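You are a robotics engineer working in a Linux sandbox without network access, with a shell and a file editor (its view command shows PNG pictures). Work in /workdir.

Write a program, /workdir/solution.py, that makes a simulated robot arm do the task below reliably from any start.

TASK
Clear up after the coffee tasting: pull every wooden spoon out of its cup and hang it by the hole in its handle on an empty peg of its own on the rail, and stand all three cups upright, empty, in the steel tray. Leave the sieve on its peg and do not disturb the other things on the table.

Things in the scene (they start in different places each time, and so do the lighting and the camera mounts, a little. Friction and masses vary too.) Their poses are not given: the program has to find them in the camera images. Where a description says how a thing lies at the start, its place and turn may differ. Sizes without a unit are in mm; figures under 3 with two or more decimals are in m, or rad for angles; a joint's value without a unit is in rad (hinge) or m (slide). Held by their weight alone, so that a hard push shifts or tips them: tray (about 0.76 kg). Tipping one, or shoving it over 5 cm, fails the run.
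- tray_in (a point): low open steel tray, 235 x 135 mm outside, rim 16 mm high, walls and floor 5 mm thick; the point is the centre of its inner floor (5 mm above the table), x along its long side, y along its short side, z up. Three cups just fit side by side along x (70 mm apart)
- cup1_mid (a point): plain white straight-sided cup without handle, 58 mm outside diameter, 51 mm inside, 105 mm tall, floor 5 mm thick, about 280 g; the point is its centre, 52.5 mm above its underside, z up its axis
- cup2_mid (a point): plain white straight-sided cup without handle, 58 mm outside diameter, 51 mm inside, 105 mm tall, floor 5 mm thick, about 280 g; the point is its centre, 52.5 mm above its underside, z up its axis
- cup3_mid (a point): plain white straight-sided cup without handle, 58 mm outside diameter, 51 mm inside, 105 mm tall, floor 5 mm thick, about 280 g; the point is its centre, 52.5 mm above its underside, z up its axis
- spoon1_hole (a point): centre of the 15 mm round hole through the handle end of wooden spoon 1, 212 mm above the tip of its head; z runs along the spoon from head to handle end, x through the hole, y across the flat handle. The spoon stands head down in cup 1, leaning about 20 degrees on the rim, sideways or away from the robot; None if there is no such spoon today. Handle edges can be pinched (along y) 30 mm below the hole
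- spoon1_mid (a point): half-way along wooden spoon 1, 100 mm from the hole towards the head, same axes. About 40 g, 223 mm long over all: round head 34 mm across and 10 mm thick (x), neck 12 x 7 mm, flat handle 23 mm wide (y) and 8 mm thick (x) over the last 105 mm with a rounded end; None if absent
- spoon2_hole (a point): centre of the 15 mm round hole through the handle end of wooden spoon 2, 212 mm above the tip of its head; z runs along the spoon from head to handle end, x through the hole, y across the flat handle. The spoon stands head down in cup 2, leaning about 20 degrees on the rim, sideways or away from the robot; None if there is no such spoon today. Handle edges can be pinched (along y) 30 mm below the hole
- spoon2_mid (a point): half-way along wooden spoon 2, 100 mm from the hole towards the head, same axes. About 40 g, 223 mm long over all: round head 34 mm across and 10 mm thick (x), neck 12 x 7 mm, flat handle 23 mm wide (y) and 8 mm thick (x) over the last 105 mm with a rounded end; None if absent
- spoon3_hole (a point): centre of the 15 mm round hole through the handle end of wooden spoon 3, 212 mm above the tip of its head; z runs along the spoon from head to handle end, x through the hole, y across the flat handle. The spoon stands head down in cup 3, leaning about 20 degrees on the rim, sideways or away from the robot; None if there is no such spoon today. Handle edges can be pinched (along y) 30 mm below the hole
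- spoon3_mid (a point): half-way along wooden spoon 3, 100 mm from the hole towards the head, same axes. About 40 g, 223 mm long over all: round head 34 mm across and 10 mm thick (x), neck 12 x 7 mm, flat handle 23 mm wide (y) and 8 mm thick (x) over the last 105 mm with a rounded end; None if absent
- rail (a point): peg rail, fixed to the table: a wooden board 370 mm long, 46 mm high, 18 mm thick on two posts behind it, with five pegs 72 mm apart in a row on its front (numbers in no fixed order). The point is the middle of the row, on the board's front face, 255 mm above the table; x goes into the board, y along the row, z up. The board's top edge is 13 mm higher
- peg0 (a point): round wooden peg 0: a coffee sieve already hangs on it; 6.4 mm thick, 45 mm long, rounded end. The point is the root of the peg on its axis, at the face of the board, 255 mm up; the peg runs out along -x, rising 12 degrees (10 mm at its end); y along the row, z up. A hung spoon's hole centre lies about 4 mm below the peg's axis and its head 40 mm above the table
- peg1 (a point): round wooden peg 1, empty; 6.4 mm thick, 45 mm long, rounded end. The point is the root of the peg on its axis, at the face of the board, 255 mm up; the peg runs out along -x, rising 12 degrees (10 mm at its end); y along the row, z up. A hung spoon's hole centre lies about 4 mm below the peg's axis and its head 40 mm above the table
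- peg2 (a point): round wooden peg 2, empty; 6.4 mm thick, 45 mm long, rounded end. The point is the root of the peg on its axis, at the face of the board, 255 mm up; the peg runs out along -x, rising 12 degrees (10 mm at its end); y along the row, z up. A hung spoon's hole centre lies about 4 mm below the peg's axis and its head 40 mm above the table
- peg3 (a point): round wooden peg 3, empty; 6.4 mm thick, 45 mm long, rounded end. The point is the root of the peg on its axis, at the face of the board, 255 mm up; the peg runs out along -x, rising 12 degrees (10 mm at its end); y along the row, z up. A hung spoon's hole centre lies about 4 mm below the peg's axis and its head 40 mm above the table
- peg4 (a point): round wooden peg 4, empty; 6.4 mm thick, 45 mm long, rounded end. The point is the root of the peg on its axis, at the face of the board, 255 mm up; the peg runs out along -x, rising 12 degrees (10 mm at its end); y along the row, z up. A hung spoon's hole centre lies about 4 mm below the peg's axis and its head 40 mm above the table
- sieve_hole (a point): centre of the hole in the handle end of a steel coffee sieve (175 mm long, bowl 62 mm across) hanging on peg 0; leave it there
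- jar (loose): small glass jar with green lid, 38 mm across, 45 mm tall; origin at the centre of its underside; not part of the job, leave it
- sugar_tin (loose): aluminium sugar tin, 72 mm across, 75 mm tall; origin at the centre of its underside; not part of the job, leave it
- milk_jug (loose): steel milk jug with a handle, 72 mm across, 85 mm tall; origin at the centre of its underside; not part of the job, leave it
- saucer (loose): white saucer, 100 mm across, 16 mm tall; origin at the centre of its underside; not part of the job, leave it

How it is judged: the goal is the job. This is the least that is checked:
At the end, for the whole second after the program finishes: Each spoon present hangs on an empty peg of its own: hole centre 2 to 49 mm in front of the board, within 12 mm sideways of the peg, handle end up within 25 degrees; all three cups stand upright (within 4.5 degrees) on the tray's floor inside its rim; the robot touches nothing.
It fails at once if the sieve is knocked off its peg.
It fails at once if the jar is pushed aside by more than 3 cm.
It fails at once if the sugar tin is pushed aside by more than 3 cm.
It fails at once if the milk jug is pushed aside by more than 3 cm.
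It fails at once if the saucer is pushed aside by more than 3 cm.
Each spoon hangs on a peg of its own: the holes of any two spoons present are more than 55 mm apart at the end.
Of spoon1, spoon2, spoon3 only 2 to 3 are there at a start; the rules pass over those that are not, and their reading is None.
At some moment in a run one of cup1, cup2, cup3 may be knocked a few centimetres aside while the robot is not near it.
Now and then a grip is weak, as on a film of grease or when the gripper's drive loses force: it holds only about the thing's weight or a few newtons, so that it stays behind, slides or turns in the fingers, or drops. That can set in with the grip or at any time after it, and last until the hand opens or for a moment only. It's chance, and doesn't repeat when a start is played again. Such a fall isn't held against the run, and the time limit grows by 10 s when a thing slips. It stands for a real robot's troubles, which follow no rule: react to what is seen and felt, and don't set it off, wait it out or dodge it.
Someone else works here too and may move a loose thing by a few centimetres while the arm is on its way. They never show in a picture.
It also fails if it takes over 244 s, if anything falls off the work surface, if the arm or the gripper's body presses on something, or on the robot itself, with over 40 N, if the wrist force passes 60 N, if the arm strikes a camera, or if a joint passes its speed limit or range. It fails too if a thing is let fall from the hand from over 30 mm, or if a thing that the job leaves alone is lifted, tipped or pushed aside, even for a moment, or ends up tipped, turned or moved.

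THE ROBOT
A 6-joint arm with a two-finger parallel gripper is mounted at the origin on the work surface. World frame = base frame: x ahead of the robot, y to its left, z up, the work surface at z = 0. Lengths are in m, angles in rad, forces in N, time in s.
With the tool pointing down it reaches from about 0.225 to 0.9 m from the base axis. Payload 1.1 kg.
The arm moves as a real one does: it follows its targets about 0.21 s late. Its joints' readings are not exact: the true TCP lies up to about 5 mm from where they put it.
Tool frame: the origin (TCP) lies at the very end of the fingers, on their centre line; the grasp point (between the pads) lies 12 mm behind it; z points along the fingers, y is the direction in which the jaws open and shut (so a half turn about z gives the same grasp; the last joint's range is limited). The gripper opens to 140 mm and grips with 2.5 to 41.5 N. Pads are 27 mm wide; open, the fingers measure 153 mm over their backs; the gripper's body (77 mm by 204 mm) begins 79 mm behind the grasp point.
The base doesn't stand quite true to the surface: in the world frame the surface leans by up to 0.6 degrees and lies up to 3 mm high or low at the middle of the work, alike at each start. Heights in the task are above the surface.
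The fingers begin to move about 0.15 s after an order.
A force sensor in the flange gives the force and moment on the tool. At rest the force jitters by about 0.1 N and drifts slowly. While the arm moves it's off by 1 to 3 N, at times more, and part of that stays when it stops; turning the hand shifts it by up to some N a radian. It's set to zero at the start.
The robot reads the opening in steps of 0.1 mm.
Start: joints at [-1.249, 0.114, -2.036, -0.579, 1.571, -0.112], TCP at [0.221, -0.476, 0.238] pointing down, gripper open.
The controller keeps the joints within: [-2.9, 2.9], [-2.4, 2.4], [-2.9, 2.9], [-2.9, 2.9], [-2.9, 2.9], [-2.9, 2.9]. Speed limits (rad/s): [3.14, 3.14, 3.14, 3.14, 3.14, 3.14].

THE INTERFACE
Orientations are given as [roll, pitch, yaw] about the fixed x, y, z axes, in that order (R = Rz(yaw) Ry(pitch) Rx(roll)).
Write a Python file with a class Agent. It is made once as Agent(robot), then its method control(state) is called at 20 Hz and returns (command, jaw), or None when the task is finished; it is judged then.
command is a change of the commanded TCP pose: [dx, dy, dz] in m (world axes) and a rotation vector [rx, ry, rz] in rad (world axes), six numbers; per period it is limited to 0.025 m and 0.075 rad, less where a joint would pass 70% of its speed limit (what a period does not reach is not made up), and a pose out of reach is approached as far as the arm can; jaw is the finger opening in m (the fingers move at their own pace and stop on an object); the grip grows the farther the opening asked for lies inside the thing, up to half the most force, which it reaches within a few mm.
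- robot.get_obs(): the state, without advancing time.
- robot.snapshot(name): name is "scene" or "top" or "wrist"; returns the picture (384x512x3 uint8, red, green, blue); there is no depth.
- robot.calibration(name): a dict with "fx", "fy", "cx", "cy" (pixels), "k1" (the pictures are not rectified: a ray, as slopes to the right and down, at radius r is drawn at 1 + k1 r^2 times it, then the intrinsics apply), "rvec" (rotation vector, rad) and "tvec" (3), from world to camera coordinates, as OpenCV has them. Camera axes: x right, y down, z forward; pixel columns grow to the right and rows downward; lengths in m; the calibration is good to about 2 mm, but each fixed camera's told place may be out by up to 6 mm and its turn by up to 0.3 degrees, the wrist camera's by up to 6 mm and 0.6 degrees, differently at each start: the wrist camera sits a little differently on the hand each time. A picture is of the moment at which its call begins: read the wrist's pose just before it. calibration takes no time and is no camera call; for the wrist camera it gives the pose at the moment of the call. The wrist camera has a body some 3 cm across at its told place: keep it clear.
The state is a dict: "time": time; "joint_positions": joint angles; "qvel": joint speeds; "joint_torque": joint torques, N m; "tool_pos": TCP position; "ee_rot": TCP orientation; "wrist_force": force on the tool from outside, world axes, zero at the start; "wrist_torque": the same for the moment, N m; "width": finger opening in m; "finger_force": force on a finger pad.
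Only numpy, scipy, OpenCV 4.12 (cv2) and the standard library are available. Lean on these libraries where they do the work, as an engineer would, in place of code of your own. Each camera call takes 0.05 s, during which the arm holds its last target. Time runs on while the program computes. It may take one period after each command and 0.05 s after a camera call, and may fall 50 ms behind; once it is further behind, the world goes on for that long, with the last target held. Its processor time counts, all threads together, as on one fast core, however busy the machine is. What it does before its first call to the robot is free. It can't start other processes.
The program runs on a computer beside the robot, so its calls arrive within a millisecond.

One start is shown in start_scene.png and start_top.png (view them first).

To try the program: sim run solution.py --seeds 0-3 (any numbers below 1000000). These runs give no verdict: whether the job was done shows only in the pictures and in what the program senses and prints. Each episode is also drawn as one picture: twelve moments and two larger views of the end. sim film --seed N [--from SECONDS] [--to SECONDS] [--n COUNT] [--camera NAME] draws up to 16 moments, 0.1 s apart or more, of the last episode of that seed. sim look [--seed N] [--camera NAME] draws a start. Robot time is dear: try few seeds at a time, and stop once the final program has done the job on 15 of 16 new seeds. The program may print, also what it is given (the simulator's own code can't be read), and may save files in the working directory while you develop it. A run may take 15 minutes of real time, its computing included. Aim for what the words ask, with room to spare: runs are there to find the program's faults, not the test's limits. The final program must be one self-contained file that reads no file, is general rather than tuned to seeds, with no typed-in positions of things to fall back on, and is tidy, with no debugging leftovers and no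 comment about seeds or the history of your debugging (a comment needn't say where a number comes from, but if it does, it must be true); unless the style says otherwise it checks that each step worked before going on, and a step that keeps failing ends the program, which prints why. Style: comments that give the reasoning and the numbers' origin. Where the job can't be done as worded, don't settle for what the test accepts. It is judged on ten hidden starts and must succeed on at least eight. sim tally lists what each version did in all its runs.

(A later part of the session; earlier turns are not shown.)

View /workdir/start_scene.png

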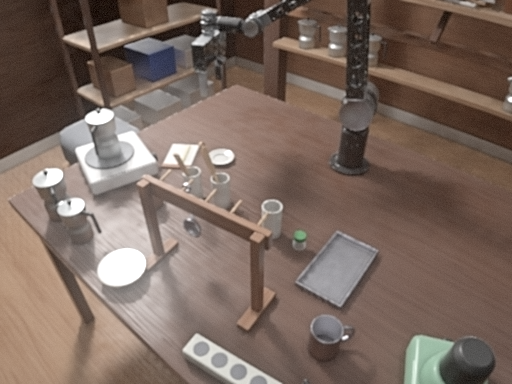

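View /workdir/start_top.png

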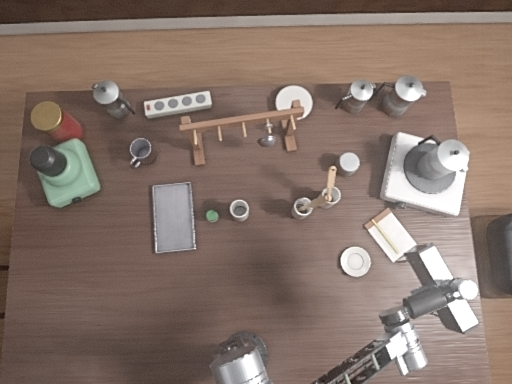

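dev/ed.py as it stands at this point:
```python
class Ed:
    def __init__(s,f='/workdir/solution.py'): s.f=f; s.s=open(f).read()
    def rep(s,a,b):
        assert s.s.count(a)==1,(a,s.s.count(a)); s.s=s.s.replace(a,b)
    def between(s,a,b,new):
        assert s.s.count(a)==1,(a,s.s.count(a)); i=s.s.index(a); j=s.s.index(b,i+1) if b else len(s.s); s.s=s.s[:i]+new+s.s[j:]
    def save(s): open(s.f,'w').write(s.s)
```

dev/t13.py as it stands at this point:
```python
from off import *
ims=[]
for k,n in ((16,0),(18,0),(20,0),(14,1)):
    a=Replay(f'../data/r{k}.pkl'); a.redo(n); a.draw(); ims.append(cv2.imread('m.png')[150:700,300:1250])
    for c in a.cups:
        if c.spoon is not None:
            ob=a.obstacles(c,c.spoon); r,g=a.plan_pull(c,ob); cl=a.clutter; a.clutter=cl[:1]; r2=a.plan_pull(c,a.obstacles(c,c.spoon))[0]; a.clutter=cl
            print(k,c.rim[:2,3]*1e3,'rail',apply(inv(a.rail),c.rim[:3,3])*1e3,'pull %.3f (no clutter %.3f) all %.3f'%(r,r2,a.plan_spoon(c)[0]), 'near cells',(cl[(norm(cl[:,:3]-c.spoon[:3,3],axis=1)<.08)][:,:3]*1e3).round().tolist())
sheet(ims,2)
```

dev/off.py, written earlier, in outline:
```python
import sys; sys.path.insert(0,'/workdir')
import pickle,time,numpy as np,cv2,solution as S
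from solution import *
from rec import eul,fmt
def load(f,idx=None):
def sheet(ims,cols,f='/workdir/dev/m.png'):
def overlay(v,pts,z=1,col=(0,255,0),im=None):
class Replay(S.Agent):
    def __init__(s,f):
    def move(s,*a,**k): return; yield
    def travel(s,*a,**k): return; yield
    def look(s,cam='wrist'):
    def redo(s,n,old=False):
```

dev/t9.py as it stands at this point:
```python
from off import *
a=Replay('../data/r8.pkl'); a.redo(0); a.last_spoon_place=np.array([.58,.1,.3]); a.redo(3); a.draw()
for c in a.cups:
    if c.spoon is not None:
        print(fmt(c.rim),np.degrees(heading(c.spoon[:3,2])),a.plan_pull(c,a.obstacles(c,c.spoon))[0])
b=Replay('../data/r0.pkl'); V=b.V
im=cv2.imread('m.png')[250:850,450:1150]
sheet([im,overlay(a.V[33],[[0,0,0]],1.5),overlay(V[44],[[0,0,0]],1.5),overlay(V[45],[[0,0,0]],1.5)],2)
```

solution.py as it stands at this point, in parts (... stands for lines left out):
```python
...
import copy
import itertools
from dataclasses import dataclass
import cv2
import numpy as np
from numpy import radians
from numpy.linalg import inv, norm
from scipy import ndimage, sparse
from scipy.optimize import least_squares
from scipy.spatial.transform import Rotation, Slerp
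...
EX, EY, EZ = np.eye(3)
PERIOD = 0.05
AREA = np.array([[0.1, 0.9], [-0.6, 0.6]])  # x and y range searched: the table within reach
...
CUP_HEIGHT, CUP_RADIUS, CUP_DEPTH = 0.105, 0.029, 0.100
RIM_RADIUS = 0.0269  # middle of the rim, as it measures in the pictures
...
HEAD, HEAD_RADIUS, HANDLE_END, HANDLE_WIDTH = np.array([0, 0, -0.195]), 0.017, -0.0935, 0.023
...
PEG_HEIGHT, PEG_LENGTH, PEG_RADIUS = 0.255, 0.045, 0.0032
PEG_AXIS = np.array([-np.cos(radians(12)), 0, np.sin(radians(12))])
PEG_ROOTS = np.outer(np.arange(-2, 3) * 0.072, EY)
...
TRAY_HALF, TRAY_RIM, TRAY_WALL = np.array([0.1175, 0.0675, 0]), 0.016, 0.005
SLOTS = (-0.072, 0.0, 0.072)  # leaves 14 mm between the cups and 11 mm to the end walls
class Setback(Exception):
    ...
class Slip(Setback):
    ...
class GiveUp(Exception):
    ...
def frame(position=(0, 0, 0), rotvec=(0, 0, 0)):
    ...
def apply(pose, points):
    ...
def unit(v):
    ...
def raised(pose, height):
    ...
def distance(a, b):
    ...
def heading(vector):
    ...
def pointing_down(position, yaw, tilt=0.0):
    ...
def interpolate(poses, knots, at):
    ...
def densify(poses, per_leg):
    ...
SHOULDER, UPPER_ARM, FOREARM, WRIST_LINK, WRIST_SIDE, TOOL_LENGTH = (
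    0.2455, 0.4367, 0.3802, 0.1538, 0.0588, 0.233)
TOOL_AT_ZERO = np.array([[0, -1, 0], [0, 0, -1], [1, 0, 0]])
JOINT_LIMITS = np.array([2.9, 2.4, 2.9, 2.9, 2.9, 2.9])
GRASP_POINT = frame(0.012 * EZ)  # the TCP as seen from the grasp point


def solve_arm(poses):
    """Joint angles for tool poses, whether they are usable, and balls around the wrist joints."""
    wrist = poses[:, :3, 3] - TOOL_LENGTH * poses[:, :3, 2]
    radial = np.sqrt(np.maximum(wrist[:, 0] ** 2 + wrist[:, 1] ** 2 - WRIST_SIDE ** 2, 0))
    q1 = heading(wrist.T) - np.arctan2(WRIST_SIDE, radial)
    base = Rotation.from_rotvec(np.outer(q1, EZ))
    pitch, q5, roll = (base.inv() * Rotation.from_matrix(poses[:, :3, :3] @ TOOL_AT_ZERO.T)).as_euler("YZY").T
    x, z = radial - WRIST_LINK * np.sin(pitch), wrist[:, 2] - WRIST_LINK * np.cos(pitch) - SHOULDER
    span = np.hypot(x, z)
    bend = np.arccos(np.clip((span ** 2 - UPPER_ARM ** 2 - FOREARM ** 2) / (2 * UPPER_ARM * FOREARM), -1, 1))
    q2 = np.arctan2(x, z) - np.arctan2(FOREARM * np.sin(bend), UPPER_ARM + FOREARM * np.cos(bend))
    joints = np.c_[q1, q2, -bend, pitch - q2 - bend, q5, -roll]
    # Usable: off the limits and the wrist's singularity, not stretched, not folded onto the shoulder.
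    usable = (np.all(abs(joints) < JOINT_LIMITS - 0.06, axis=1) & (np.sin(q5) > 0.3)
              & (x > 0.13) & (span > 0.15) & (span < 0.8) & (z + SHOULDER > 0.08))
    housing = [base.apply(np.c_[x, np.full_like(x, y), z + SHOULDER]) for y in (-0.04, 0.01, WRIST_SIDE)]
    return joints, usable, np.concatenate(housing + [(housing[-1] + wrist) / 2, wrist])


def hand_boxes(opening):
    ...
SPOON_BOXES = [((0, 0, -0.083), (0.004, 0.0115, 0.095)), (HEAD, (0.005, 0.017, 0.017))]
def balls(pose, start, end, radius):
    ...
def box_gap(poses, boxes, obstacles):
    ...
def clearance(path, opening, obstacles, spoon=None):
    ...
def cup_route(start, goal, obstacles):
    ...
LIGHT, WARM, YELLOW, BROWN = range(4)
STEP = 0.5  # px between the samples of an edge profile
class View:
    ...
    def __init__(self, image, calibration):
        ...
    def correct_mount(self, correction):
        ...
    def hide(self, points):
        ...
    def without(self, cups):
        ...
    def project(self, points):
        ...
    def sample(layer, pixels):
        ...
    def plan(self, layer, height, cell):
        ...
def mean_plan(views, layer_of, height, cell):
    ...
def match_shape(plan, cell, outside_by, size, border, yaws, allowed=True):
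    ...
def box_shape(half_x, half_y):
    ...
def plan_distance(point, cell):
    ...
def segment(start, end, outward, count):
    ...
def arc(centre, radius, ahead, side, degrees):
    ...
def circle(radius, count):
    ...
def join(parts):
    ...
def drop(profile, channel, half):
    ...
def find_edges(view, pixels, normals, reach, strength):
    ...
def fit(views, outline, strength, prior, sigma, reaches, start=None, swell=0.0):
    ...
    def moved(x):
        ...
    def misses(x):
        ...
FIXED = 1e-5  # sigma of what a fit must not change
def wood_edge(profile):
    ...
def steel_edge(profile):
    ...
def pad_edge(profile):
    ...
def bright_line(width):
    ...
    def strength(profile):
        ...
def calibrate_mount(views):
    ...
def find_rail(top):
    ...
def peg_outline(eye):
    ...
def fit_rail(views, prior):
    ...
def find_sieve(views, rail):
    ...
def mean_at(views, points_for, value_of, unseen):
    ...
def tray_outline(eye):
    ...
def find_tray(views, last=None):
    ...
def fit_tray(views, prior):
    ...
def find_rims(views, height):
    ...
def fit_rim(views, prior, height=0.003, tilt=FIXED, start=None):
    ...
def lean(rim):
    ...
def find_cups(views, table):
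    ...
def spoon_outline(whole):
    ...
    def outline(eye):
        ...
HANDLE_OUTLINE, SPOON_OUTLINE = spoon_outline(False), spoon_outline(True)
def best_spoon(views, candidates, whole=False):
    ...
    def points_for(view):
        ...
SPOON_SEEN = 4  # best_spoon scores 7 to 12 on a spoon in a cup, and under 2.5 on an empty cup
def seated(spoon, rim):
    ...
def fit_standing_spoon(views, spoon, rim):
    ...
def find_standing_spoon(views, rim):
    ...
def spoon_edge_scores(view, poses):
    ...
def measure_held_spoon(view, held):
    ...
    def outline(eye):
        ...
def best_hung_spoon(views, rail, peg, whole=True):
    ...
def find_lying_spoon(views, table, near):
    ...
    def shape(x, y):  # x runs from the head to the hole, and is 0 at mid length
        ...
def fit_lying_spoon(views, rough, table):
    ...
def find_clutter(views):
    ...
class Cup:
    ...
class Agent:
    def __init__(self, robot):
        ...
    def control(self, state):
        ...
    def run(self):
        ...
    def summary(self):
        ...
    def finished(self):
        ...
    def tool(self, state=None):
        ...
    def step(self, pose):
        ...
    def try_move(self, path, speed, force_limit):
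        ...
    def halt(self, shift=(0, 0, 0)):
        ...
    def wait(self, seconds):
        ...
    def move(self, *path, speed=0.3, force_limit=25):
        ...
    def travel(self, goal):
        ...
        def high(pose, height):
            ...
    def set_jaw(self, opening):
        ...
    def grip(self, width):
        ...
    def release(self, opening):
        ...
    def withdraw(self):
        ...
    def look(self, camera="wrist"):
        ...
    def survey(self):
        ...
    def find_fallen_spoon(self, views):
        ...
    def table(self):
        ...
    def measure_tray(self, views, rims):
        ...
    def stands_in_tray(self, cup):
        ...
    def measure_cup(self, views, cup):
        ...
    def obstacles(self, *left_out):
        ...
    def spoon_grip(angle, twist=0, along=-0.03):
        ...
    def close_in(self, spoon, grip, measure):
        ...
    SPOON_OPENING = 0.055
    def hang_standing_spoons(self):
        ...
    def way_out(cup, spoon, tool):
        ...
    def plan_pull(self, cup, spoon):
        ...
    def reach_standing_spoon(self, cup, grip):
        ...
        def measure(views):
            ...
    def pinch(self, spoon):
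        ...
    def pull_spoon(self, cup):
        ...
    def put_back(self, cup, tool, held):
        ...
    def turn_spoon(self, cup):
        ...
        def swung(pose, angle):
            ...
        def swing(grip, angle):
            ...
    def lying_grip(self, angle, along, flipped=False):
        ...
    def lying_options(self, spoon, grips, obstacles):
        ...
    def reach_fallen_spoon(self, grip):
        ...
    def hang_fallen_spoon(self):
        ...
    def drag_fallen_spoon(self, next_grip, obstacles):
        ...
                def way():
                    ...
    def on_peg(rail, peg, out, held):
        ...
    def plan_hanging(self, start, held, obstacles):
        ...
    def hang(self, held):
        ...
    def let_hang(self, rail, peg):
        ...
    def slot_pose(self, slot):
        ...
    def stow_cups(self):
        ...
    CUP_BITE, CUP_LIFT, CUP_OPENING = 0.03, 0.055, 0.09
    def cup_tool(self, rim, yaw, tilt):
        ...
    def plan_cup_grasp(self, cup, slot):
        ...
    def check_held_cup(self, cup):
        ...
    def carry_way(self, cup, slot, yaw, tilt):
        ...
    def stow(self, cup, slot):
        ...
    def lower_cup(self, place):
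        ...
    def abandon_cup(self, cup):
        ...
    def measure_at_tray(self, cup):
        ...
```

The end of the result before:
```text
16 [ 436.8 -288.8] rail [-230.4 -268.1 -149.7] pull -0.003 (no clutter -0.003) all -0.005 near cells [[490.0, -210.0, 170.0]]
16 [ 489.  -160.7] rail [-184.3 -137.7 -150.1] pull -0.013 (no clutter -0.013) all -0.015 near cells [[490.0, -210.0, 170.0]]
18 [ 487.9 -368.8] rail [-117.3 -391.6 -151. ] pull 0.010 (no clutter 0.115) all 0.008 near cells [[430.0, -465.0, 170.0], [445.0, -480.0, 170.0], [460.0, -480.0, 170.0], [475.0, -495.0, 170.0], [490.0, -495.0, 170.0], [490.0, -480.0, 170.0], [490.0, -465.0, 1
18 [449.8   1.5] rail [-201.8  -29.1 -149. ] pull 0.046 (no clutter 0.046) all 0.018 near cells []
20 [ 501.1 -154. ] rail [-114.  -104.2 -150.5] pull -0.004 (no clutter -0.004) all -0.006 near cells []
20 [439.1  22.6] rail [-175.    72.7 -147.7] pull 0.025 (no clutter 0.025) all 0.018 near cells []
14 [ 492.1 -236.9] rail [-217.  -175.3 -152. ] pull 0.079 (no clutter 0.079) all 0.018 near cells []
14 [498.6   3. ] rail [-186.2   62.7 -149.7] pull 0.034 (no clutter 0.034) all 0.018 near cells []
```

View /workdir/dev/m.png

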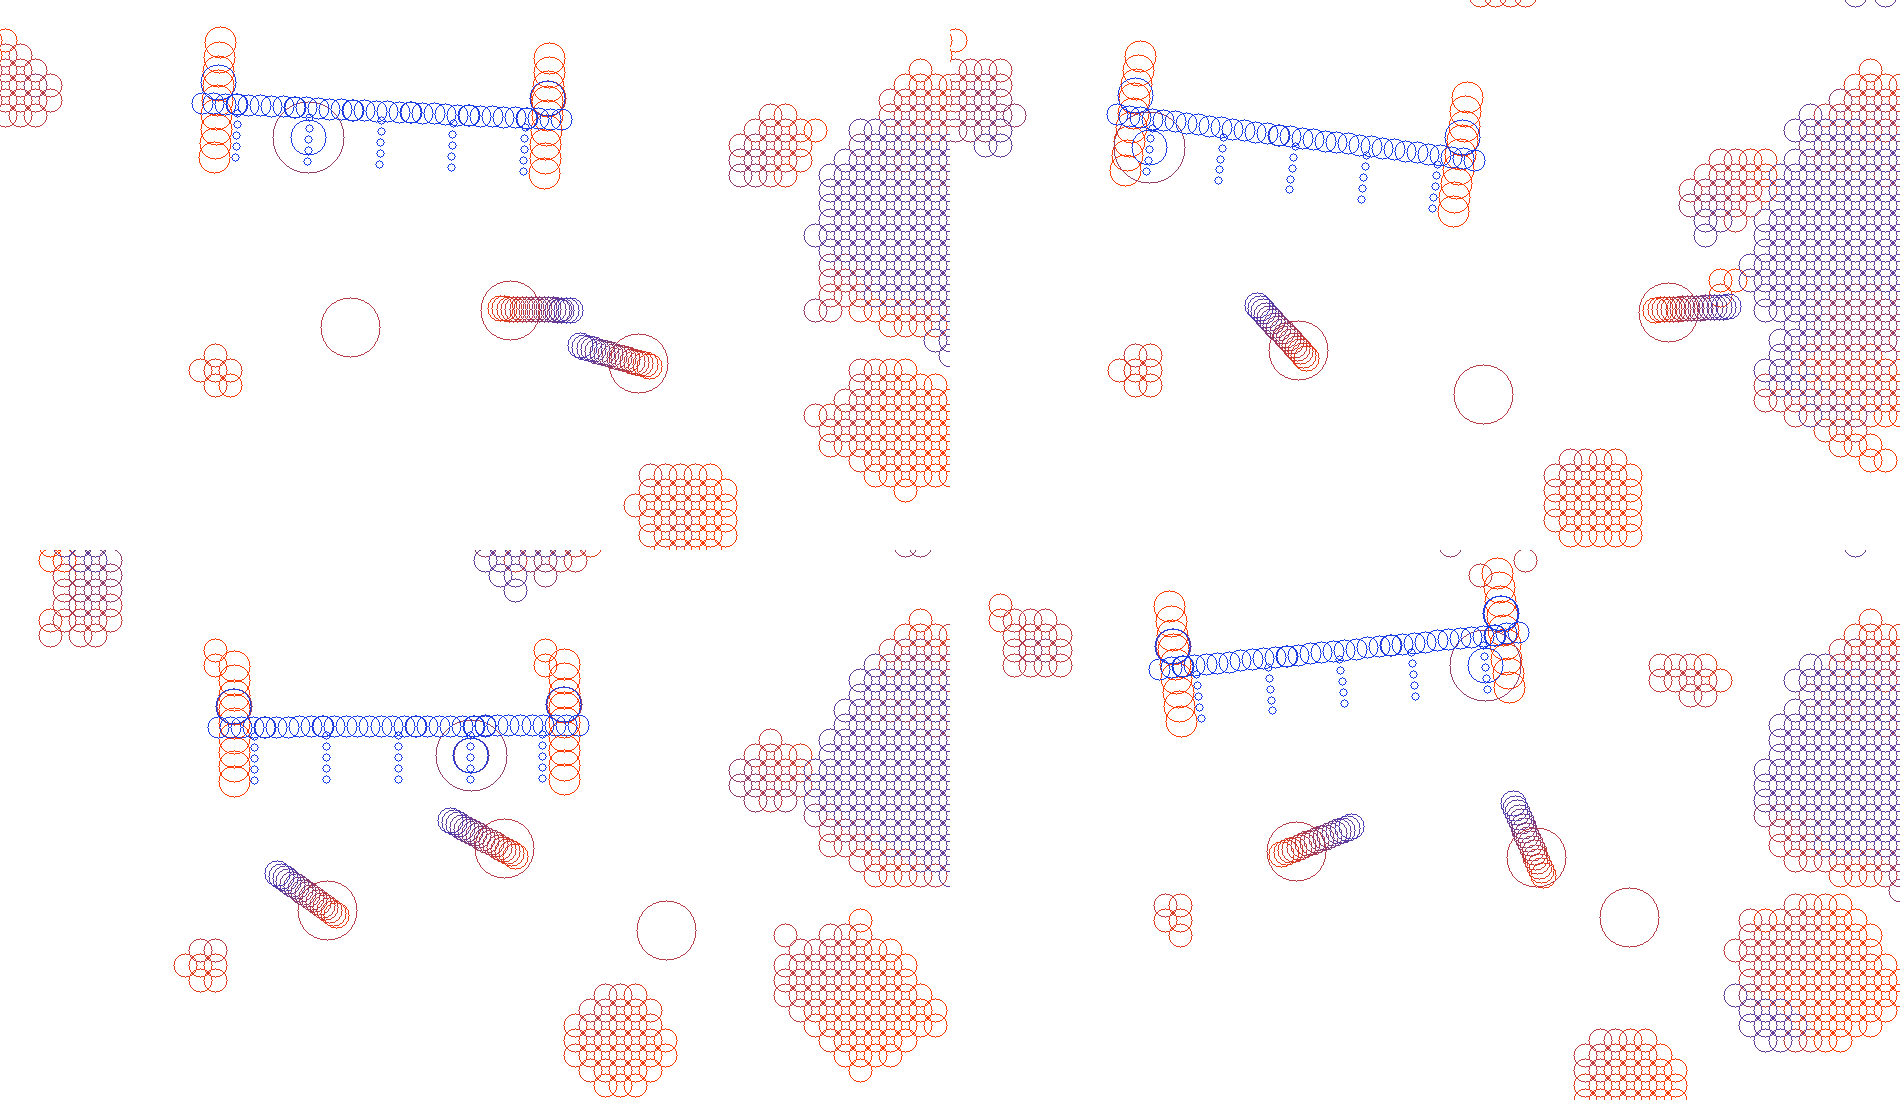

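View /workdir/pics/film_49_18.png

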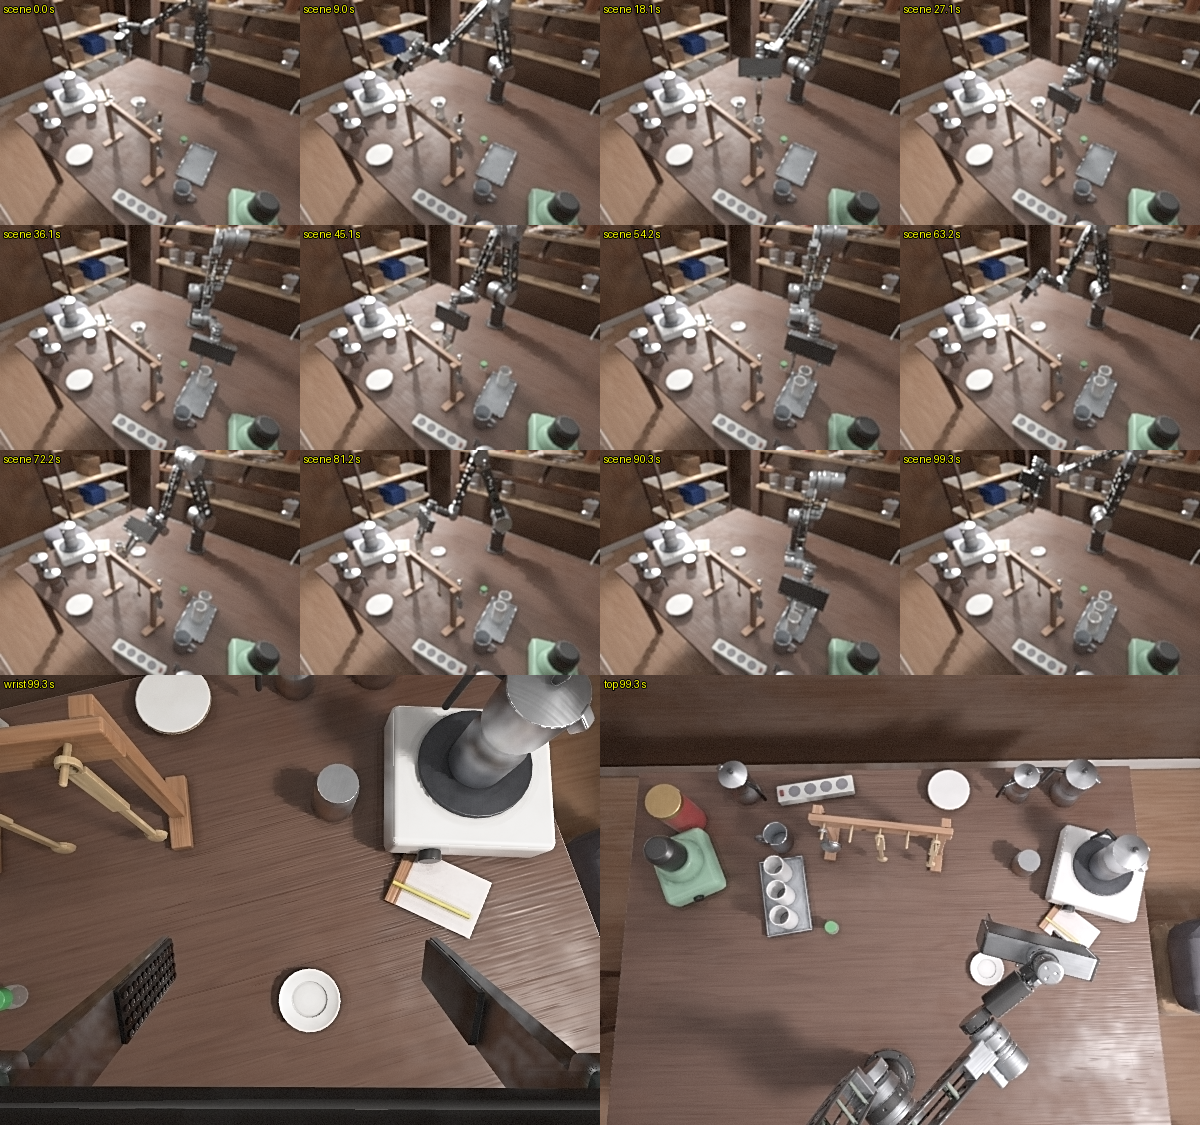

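```bash
cd /workdir && python3 - <<'E'
import sys,re; sys.path.insert(0,'dev')
from ed import Ed
e=Ed()
e.between("        # Tall things stand on something.","        cells = np.argwhere(filled)",'''        # The hull towers over flat things, so a tall cell counts only if it is well founded.
        # Low cells need not be: a shiny tin mirrors the table.
        filled = (share > 0.9) & (seen > 3.5) & (height < 0.1 or ndimage.binary_erosion(filled, border_value=1))
''')
e.save()
E
cd dev; sed -i 's/for k,n in .*/for k,n in ((16,0),(18,0),(20,0),(14,1),(13,0),(19,0)):/' t13.py; python3 t13.py | cut -c1-200
```

View /workdir/dev/m.png

```text
16 [ 436.8 -288.8] rail [-230.4 -268.1 -149.7] pull -0.003 (no clutter -0.003) all -0.005 near cells []
16 [ 489.  -160.7] rail [-184.3 -137.7 -150.1] pull -0.013 (no clutter -0.013) all -0.015 near cells []
18 [ 487.9 -368.8] rail [-117.3 -391.6 -151. ] pull 0.046 (no clutter 0.115) all 0.018 near cells [[520.0, -495.0, 170.0]]
18 [449.8   1.5] rail [-201.8  -29.1 -149. ] pull 0.046 (no clutter 0.046) all 0.018 near cells []
20 [ 501.1 -154. ] rail [-114.  -104.2 -150.5] pull -0.004 (no clutter -0.004) all -0.006 near cells []
20 [439.1  22.6] rail [-175.    72.7 -147.7] pull 0.025 (no clutter 0.025) all 0.018 near cells []
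14 [ 492.1 -236.9] rail [-217.  -175.3 -152. ] pull 0.079 (no clutter 0.079) all 0.018 near cells []
14 [498.6   3. ] rail [-186.2   62.7 -149.7] pull 0.034 (no clutter 0.034) all 0.018 near cells []
13 [ 522.5 -160.6] rail [-147.1 -152.8 -150.2] pull 0.021 (no clutter 0.021) all 0.018 near cells []
13 [ 454.2 -266.9] rail [-207.5 -263.7 -150. ] pull 0.081 (no clutter 0.081) all 0.018 near cells []
19 [ 461.9 -167.6] rail [-139.7 -165.5 -151.3] pull 0.018 (no clutter 0.018) all 0.016 near cells []
19 [ 407.  -347.2] rail [-170.5 -350.8 -150.3] pull 0.100 (no clutter 0.121) all 0.020 near cells []
```

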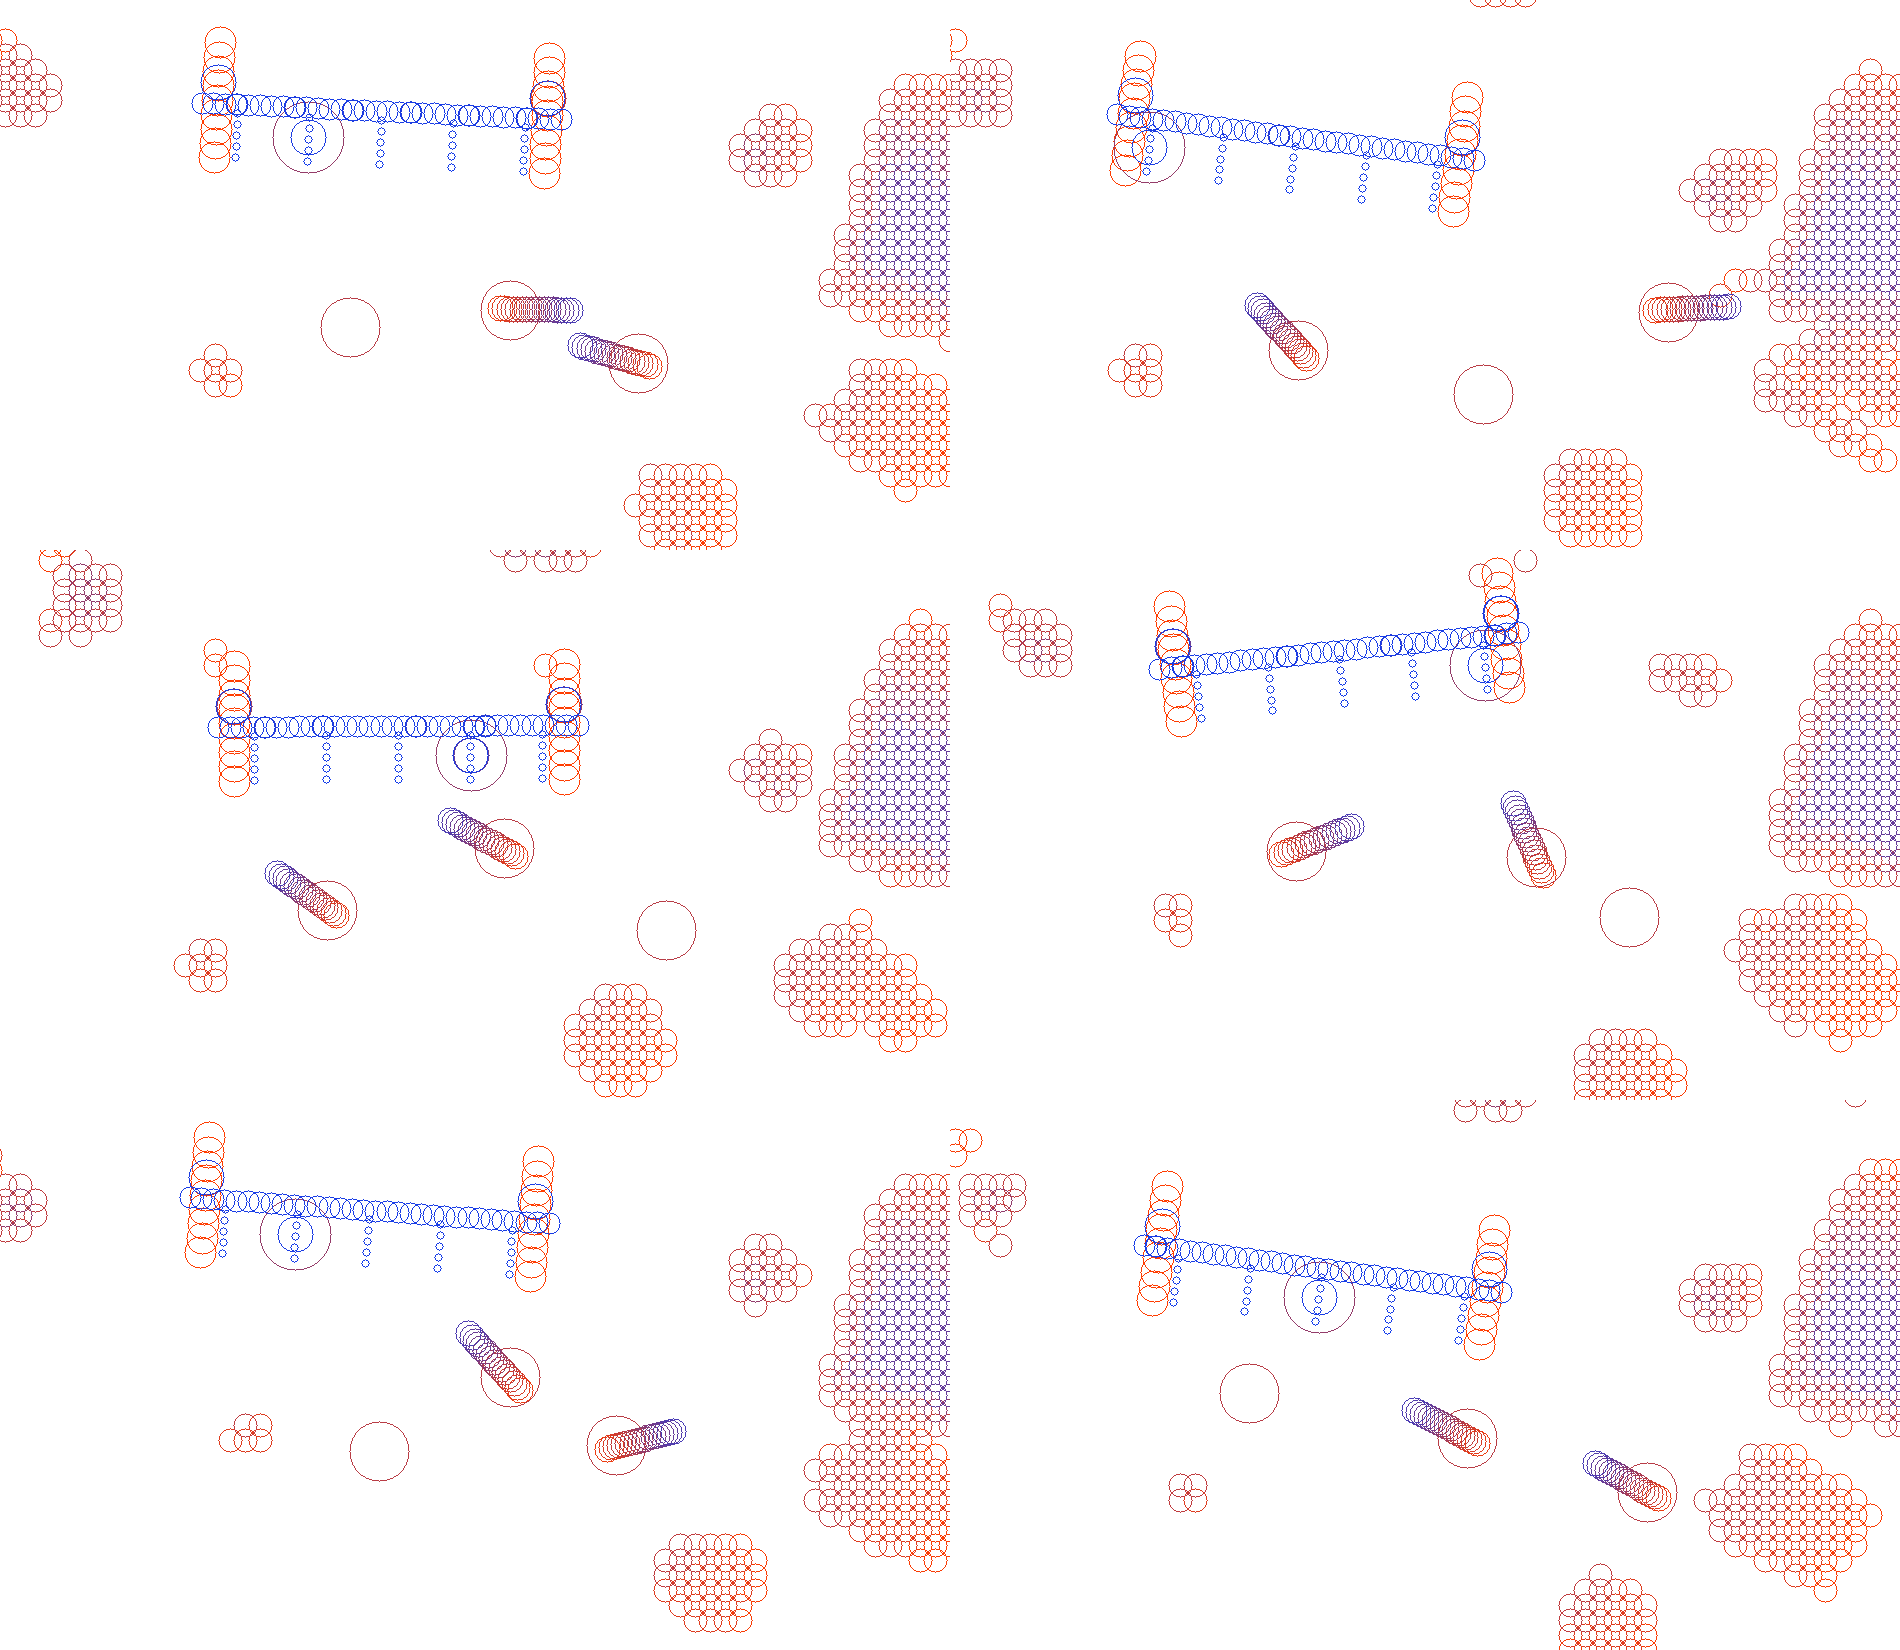

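```bash
cd /workdir/dev; cat > t9.py <<'E'
from off import *
a=Replay('../data/r9.pkl'); a.redo(0); a.last_spoon_place=np.array([.63,-.05,.23]); a.redo(2)
print(apply(inv(a.rail)@a.fallen,HEAD)*1e3,a.sieve,list(a.hung))
for hung in (a.hung,{}):
  a.hung=hung; ob=a.obstacles(a.fallen)
  for al in (-.16,-.195,-.2):
    for an in (90,102,115,135,148):
      t=a.fallen@a.lying_grip(an,al,0); print(al,an,'%.3f'%clearance([backed(t),t,raised(t,.02)],.05,ob),end=' | ')
    print()
try: print(a.plan_drag(a.lying_grip(80,-.035),ob))
except Setback as e: print(e)
E
python3 t9.py
```

```text
[ -47.6   -5.1 -248.5] 3 [0, 2]
-0.16 90 -0.037 | -0.16 102 -0.036 | -0.16 115 -0.036 | -0.16 135 -1.000 | -0.16 148 -1.000 | 
-0.195 90 -0.041 | -0.195 102 -0.036 | -0.195 115 -0.030 | -0.195 135 -1.000 | -0.195 148 -1.000 | 
-0.2 90 -0.039 | -0.2 102 -0.036 | -0.2 115 -0.025 | -0.2 135 -1.000 | -0.2 148 -1.000 | 
-0.16 90 -0.036 | -0.16 102 -0.036 | -0.16 115 -0.036 | -0.16 135 -1.000 | -0.16 148 -1.000 | 
-0.195 90 -0.041 | -0.195 102 -0.036 | -0.195 115 -0.030 | -0.195 135 -1.000 | -0.195 148 -1.000 | 
-0.2 90 -0.039 | -0.2 102 -0.036 | -0.2 115 -0.025 | -0.2 135 -1.000 | -0.2 148 -1.000 | 
the fallen spoon is out of the hand's reach
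```

```bash
cd /workdir/dev; cat >> t9.py <<'E'
for an in (115,122,128,135):
    t=a.fallen@a.lying_grip(an,-.195,0); P=np.array([backed(t),backed(t,.05),t]); j,u,w=solve_arm(P); print(an,u,j.round(2).tolist(),(w[:3]*1e3).round().tolist(),'%.3f'%box_gap(t[None],hand_boxes(.05),ob))
E
python3 t9.py | tail -4
```

```text
115 [ True  True  True] [[-0.19, 0.66, -2.18, -1.71, 1.58, -0.01], [-0.19, 0.75, -2.14, -1.75, 1.58, -0.01], [-0.18, 0.88, -2.06, -1.8, 1.58, -0.01]] [[366.0, -110.0, 226.0], [378.0, -112.0, 199.0], [399.0, -115.0, 153.0]] -0.026
122 [ True  True  True] [[-0.19, 0.74, -2.24, -1.96, 1.59, -0.01], [-0.19, 0.82, -2.18, -1.99, 1.59, -0.01], [-0.19, 0.94, -2.08, -2.01, 1.58, -0.01]] [[342.0, -106.0, 193.0], [358.0, -108.0, 167.0], [384.0, -113.0, 125.0]] -0.016
128 [ True  True  True] [[-0.19, 0.83, -2.27, -2.18, 1.59, -0.01], [-0.19, 0.9, -2.2, -2.19, 1.59, -0.01], [-0.19, 1.01, -2.08, -2.18, 1.59, -0.01]] [[326.0, -103.0, 162.0], [344.0, -106.0, 138.0], [374.0, -111.0, 99.0]] -0.007
135 [ True  True False] [[-0.19, 0.94, -2.28, -2.43, 1.59, -0.01], [-0.19, 1.0, -2.2, -2.41, 1.59, -0.01], [-0.19, 1.09, -2.07, -2.37, 1.59, -0.01]] [[311.0, -100.0, 124.0], [332.0, -104.0, 102.0], [367.0, -110.0, 67.0]] 0.003
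```

```bash
cd /workdir && python3 - <<'E'
import sys,re; sys.path.insert(0,'dev')
from ed import Ed
e=Ed()
e.rep("for angle in (90, 115, 65, 135) for flipped in (False, True)], obstacles)[:4]","for angle in (90, 115, 65, 131) for flipped in (False, True)], obstacles)[:4]")
e.rep("kind=\"stable\") if rooms[i] > 0]","kind=\"stable\") if rooms[i] > -MODEL_SLACK]")
e.rep("if room < -0.004:  # the balls that stand for things are about that much too big","if room < -MODEL_SLACK:")
e.rep('''

def solve_arm(''','''MODEL_SLACK = 0.006  # the boxes and balls that stand for hand and things are together about this much too big


def solve_arm(''')
e.rep('''        enough = min(0.002, box_gap(raised(self.fallen, 0.02)[None], SPOON_BOXES, obstacles) - 0.002)  # it may touch things
        for place in itertools.islice(open_places, 20):
            for (grip, width), detour in itertools.product(grips, detours):
                if clearance(self.drag_way(grip, detour, place), width, obstacles, inv(grip)) > enough:
''','''        for place in itertools.islice(open_places, 20):
            for (grip, width), detour in itertools.product(grips, detours):
                way = self.drag_way(grip, detour, place)
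                at_start, on_way = (clearance(part, width, obstacles, inv(grip)) for part in (way[:1] * 2, way))
                if on_way > min(0.002, at_start - 0.002):  # the spoon may lie against things
''')
e.save()
E
cd dev; python3 t9.py | sed -n 8,16p; cd ..; sed -n 715,1010p solution.py
```

```text
(array([[-0.7, -0. ,  0.8, -0. ],
       [ 0. , -1. , -0. , -0. ],
       [ 0.8, -0. ,  0.7, -0.2],
       [ 0. ,  0. ,  0. ,  1. ]]), 0.034, array([ 0., -0., -0.]), array([[ 0. ,  0.9,  0.5,  0.5],
       [-0. ,  0.5, -0.9, -0.1],
       [-1. ,  0. ,  0. ,  0. ],
       [ 0. ,  0. ,  0. ,  1. ]]))
115 [ True  True  True] [[-0.19, 0.66, -2.18, -1.71, 1.58, -0.01], [-0.19, 0.75, -2.14, -1.75, 1.58, -0.01], [-0.18, 0.88, -2.06, -1.8, 1.58, -0.01]] [[366.0, -110.0, 226.0], [378.0, -112.0, 199.0], [399.0, -115.0, 153.0]] -0.026
122 [ True  True  True] [[-0.19, 0.74, -2.24, -1.96, 1.59, -0.01], [-0.19, 0.82, -2.18, -1.99, 1.59, -0.01], [-0.19, 0.94, -2.08, -2.01, 1.58, -0.01]] [[342.0, -106.0, 193.0], [358.0, -108.0, 167.0], [384.0, -113.0, 125.0]] -0.016

@dataclass(eq=False)
class Cup:
    rim: np.ndarray
    spoon: np.ndarray = None

    def move(self, shift):
        self.rim, self.spoon = shift @ self.rim, None if self.spoon is None else shift @ self.spoon


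# ----------------------------------------------------------------------------------- the job

class Agent:
    def __init__(self, robot):
        self.robot = robot
        self.job = self.run()
        self.state = self.target = self.mount = None
        self.jaw = 0.14
        self.held_width, self.held_cup, self.mind_force = None, None, False
        self.rail = self.tray = self.sieve = self.clutter = self.spoon_count = self.last_spoon_place = None
        self.cups, self.hung, self.bare_pegs, self.fallen = [], {}, {}, None

    def control(self, state):
        self.state = state
        return next(self.job, None)

    def run(self):
        self.target = self.tool()
        best = in_vain = 0
        try:
            yield from self.survey()
            while not self.finished():
                try:
                    yield from self.hang_standing_spoons()
                    yield from self.hang_fallen_spoon()
                    yield from self.stow_cups()
                except Setback as setback:
                    print(f"{self.state['time']:.0f} s: {setback}")
                    if self.held_width:
                        raise GiveUp("the hand holds a thing that it has no place to put down")
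                    yield from self.withdraw()
                yield from self.survey()
                done = len(self.hung) + sum(self.stands_in_tray(cup) for cup in self.cups)
                best, in_vain = max(best, done), 0 if done > best else in_vain + 1
                if in_vain > 4:
                    raise GiveUp(f"five tries in a row have brought no progress; {self.summary()}")
            print(f"Done after {self.state['time']:.0f} s: {self.summary()}.")
        except (GiveUp, Setback) as reason:
            print(f"Stopped after {self.state['time']:.0f} s: {reason}.")

    def summary(self):
        return (f"{len(self.hung)} of {self.spoon_count} spoons hang, {len(self.cups)} cups stand, "
                f"{sum(self.stands_in_tray(cup) for cup in self.cups)} of them in the tray")

    def finished(self):
        return (len(self.hung) >= self.spoon_count and len(self.cups) == 3
                and all(cup.spoon is None and self.stands_in_tray(cup) for cup in self.cups))

    # ------------------------------------------------------------------------------- moving

    def tool(self, state=None):
        state = state or self.state
        return frame(state["tool_pos"], Rotation.from_euler("xyz", state["ee_rot"]).as_rotvec())

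    def step(self, pose):
        """Command a pose for one period, and watch the grip."""
        turn = Rotation.from_matrix(pose[:3, :3] @ self.target[:3, :3].T).as_rotvec()
        command, self.target = np.r_[pose[:3, 3] - self.target[:3, 3], turn], pose
        yield command, self.jaw
        if self.held_width and self.held_width < CUP_RADIUS * 1.5:
            self.last_spoon_place = pose[:3, 3]
        if self.held_width and self.state["width"] < self.held_width - 0.006:
            self.held_width = None
            raise Slip("the thing slipped out of the fingers")
        if self.held_width and self.mind_force and self.state["finger_force"] < 16:  # a sound grip has 20.7 N
            self.mind_force = False
            raise Slip("the grip has gone weak")

    def try_move(self, path, speed, force_limit):
        """Follow a path and come to rest.  Returns None, or the force that stopped the move."""
        poses = densify([self.target, *path], 20)
        joints, _, _ = solve_arm(poses)
        turns = Rotation.from_matrix(poses[1:, :3, :3] @ poses[:-1, :3, :3].swapaxes(1, 2)).magnitude()
        # 1.7 rad/s keeps the joints under the 2.2 at which the controller would cut a command short.
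        times = np.max([norm(np.diff(poses[:, :3, 3], axis=0), axis=1) / speed, turns / min(1.3, 0.2 + 4 * speed),
                        abs(np.diff(joints, axis=0)).max(axis=1) / 1.7], axis=0)
        knots = np.r_[0, np.cumsum(times + 1e-6)]
        pace = np.convolve(np.ones(int(knots[-1] / PERIOD) + 1), np.ones(2 + int(12 * speed)))  # soft start and stop
        ticks = np.minimum(np.cumsum(pace) / pace.sum(), 1) * knots[-1]
        free = np.array(self.state["wrist_force"])
        for tick, pose in enumerate([*interpolate(poses, knots, ticks), *[poses[-1]] * 20]):
            yield from self.step(pose)
            force = self.state["wrist_force"] - free
            if norm(force) > force_limit:
                yield from self.halt(0.001 * unit(force))
                yield from self.wait(0.3)
                return force
            if tick >= len(ticks) + 5 and abs(np.array(self.state["qvel"])).max() < 0.025:
                break  # the arm is 0.21 s late, so it cannot be at rest sooner
        return None

    def halt(self, shift=(0, 0, 0)):
        """Take the target back to where the arm is."""
        here = frame(shift) @ self.tool()
        for pose in densify([self.target, here], 2 + int(distance(here, self.target) / 0.015))[1:]:
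            yield from self.step(pose)

    def wait(self, seconds):
        for _ in range(round(seconds / PERIOD)):
            yield from self.step(self.target)

    def move(self, *path, speed=0.3, force_limit=25):
        if (yield from self.try_move(path, speed, force_limit)) is not None:
            raise Setback("the hand ran into something")

    def travel(self, goal):
        """Take the empty hand to a pose: straight if there is room, or else over everything."""
        def high(pose, height):
            return raised(pose, max(height - pose[2, 3], 0))
        ways = [[goal]] + [[high(self.target, z), high(goal, z), goal] for z in (0.2, 0.27, 0.33, 0.4)]
        middle = (self.target[:3, 3] + goal[:3, 3]) / 2
        ways.append([ways[-1][0], pointing_down((*middle[:2], 0.4), heading(middle)), *ways[-1][1:]])
        obstacles = self.obstacles()
        opening = max(self.jaw, self.state["width"])
        ends = min(clearance([pose, pose], opening, obstacles) for pose in (self.target, goal))
        enough = np.clip(ends - 0.003, 0.001, 0.035)
        way = max(ways, key=lambda way: min(clearance([self.target, *way], opening, obstacles), enough))
        yield from self.move(*way, speed=0.4)

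    def set_jaw(self, opening):
        self.jaw, widths = opening, []
        while len(widths) < 6 or (np.ptp(widths[-3:]) > 0.0003 and len(widths) < 40):
            yield from self.step(self.target)
            widths.append(self.state["width"])

    def grip(self, width):
        """Close on a thing of this width, 10 mm past it for the full force."""
        yield from self.set_jaw(width - 0.01)
        if abs(self.state["width"] - width) > 0.005:
            raise Setback("the fingers did not close on the thing")
        self.held_width, self.mind_force = self.state["width"], True

    def release(self, opening):
        self.held_width = None
        yield from self.set_jaw(opening)

    def withdraw(self):
        """After a setback: open the fingers and back away."""
        yield from self.release(min(self.state["width"] + 0.025, 0.14))
        yield from self.move(backed(self.target, 0.06), speed=0.08)

    # ------------------------------------------------------------------------------ looking

    def look(self, camera="wrist"):
        state, calibration = self.robot.get_obs(), self.robot.calibration(camera)
        view = View(self.robot.snapshot(camera), calibration)
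        if camera == "wrist":
            view.hand, view.opening = self.tool(state), state["width"]
            if self.mount is not None:
                view.correct_mount(self.mount)
        return view

    def survey(self):
        """Look over the table from four places and find everything anew."""
        first = self.rail is None
        self.jaw = 0.14
        fixed = [self.look("top"), self.look("scene")]
        # An arc at mid reach, 9 cm above the rail, with the camera looking down and a little ahead.
        stops = [pointing_down((0.49 * np.cos(a), 0.49 * np.sin(a), 0.36), 0.4 * a, radians(22))
                 for a in radians([-38, -15, 8, 31])]
        stops.sort(key=lambda stop: stop[1, 3], reverse=bool(self.target[1, 3] > 0))
        views = []
        for stop in stops:
            if first or views:
                yield from self.move(raised(self.target, stop[2, 3] - self.target[2, 3]), stop, speed=0.4)
            else:
                yield from self.travel(stop)
            views.append(self.look())
        fixed.append(self.look("top"))  # now the arm hides another part of the table
        if first:
            self.mount = calibrate_mount(views)
            for view in views:
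                view.correct_mount(self.mount)
            self.rail, quality = fit_rail(views, find_rail(views + fixed[:1]))
            if quality < 0.4:
                raise GiveUp("the rail's pegs were not found")
            self.sieve, self.tray = find_sieve(views + fixed[:1], self.rail), find_tray(views + fixed[:1])
        self.cups = [Cup(rim, find_standing_spoon(views, rim)) for rim in find_cups(views, self.table())]
        self.measure_tray(views, [cup.rim for cup in self.cups])
        for cup in self.cups:
            self.measure_lean(views, cup)
        # A bare peg scores the same each time, within 0.3; a spoon on it adds 3 or more.
        pegs = {peg: best_hung_spoon(views, self.rail, peg) for peg in range(5) if peg != self.sieve}
        self.bare_pegs = self.bare_pegs or {peg: score for peg, (_, score) in pegs.items()}
        self.hung = {peg: spoon for peg, (spoon, score) in pegs.items() if score > self.bare_pegs[peg] + 1.5}
        located = len(self.hung) + sum(cup.spoon is not None for cup in self.cups)
        self.spoon_count, self.fallen = max(self.spoon_count or 2, located), None
        if located < self.spoon_count and self.last_spoon_place is not None:
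            self.find_fallen_spoon(views + fixed[:1])
        # What is known by its shape is taken out of the clutter.
        clutter = find_clutter(views + fixed)
        known = self.outside_tray(clutter[:, :3]) < 0.012
        for cup in self.cups:
            known |= norm(clutter[:, :2] - cup.rim[:2, 3], axis=1) < CUP_RADIUS + 0.02
        known |= np.all(abs(apply(inv(self.rail), clutter[:, :3]))[:, :2] < (0.06, 0.2), axis=1)
        if self.fallen is not None:
            known |= box_shape(0.025, 0.125)(*apply(inv(self.fallen @ frame(-0.1 * EZ)), clutter[:, :3]).T[1:]) < 0
        self.clutter = clutter[~known]

    def find_fallen_spoon(self, views):
        views = [view.without([cup.rim for cup in self.cups]) for view in views]
        for view in views:  # the board and the hung spoons hide the table, and are wood themselves
            view.hide(apply(self.rail, list(itertools.product((-0.003, 0.021), (-0.19, 0.19), (-0.036, 0.016)))))
            for spoon in self.hung.values():
                view.hide(apply(spoon, list(itertools.product((-0.008, 0.008), (-0.02, 0.02), (-0.215, 0.015)))))
        self.fallen = fit_lying_spoon(views, find_lying_spoon(views, self.table(), self.last_spoon_place), self.table())

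    def table(self):
        return self.rail[2, 3] - PEG_HEIGHT

    def measure_tray(self, views, rims):
        views = [view.without(rims) for view in views]
        # A search can be misled when both ends are hidden, so the last place is always tried too.
        kept, kept_quality = fit_tray(views, self.tray)
        moved, moved_quality = fit_tray(views, find_tray(views, self.tray))
        if max(kept_quality, moved_quality) < 0.45:
            raise Setback("the tray was not recognised")
        self.tray = moved if moved_quality > kept_quality + 0.05 else kept

    def outside_tray(self, points):
        """Level distance of points from the tray's outline, negative inside."""
        return box_shape(*TRAY_HALF[:2])(*apply(inv(self.tray), points).T[:2])

    def stands_in_tray(self, cup):
        return self.outside_tray(cup.rim[:3, 3]) < -(TRAY_WALL + CUP_RADIUS + 0.002) and cup.rim[2, 2] > 0.999

    def measure_cup(self, views, cup):
        """Find a cup again near its last place."""
        others = [other for other in self.cups if other is not cup]
        rims = [rim for rim in find_rims(views, cup.rim[2, 3]) if distance(rim, cup.rim) < 0.08
                and all(distance(rim, other.rim) > 0.04 for other in others)]
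        rim, quality = fit_rim(views, frame(rims[0][:3, 3] - cup.rim[:3, 3]) @ cup.rim, 0.002) if rims else (None, 0)
        if quality < 0.4:
            raise Setback("a cup is not where it was")
        cup.rim = rim

    def follow_cups(self, view, cups):
        """Catch up with any of these cups that has been knocked; one that is hidden keeps its place."""
        tolerance = 0.015 if view.hand is None else 0.007  # the fixed cameras may be 1 cm out
        rims = find_rims([view], self.table() + CUP_HEIGHT + 0.002)
        strays = [rim for rim in rims if all(distance(rim, cup.rim) > tolerance for cup in cups)]
        for cup in cups:
            if all(distance(rim, cup.rim) > tolerance for rim in rims):
                for rim in sorted(strays, key=lambda rim: distance(rim, cup.rim)):
                    if (distance(rim, cup.rim) < 0.09 and cup is min(cups, key=lambda other: distance(rim, other.rim))
                            and fit_rim([view], rim, FIXED)[1] > 0.75):
                        cup.move(frame((rim - cup.rim)[:3, 3] * (1, 1, 0)))
                        break

    def measure_lean(self, views, cup):
        """Tilt a cup's pose if its wall shows that it has come down on the tray's rim (11 degrees or more)."""
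        axes = [side * self.tray[:3, axis] for side in (-1, 1) for axis in (0, 1)]
        upright = [frame(cup.rim[:3, 3], radians(1.5) * axis) for axis in axes] + [cup.rim]
        leaning = [frame(cup.rim[:3, 3], angle * axis) for axis in axes for angle in radians([11, 13, 16, 20])]
        leaning = [rim for rim in leaning if abs(self.outside_tray(apply(rim, -CUP_HEIGHT * EZ))) < CUP_RADIUS + 0.005]
        if leaning:
            others = [other.rim for other in self.cups if other is not cup]
            scores = wall_scores([view.without(others) for view in views], np.array(upright + leaning))
            if scores.max() > scores[:len(upright)].max() + 0.15:
                cup.rim = (upright + leaning)[scores.argmax()]

    def obstacles(self, *left_out):
        """Everything on the table as balls, except the cups, spoons or rail that are left out."""
        things = [(cup, balls(cup.rim, -0.08 * EZ, -0.025 * EZ, CUP_RADIUS + 0.001)) for cup in self.cups]
        spoons = [cup.spoon for cup in self.cups if cup.spoon is not None] + list(self.hung.values())
        spoons += [self.fallen] * (self.fallen is not None)
        things += [(spoon, balls(spoon, HEAD, 0 * EZ, 0.013)) for spoon in spoons]
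        rods = [((0.009, -0.18, z), (0.009, 0.18, z), 0.011) for z in (0.004, -0.01, -0.024)]
        rods += [(root, root + PEG_LENGTH * PEG_AXIS, 0.004) for root in PEG_ROOTS]
        for y in (-0.165, 0.165):  # posts and feet, as measured in the pictures
            rods += [((0.03, y, 0), (0.03, y, -0.24), 0.018), ((-0.045, y, -0.254), (0.07, y, -0.254), 0.016)]
        things += [(self.rail, balls(self.rail, *rod)) for rod in rods]
        hook = PEG_ROOTS[self.sieve] - 0.02 * EX
        sieve = [balls(self.rail, hook, hook - 0.1 * EZ, 0.018), balls(self.rail, hook - 0.135 * EZ, hook - 0.135 * EZ, 0.036)]
        return np.concatenate([self.clutter, *sieve] + [
            shape for thing, shape in things if not any(thing is other for other in left_out)])

    # ------------------------------------------------------------------------------- spoons

    @staticmethod
    def spoon_grip(angle, twist=0, along=-0.03):
        """Tool pose in the spoon's frame: pinching the edges, at an angle (degrees) to the handle."""
        return pointing_down(along * EZ, radians(twist), radians(angle)) @ GRASP_POINT

    def close_in(self, spoon, grip, measure):
        """Look at a spoon from the side and from 8 cm behind the grip; returns measure(views)."""
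```

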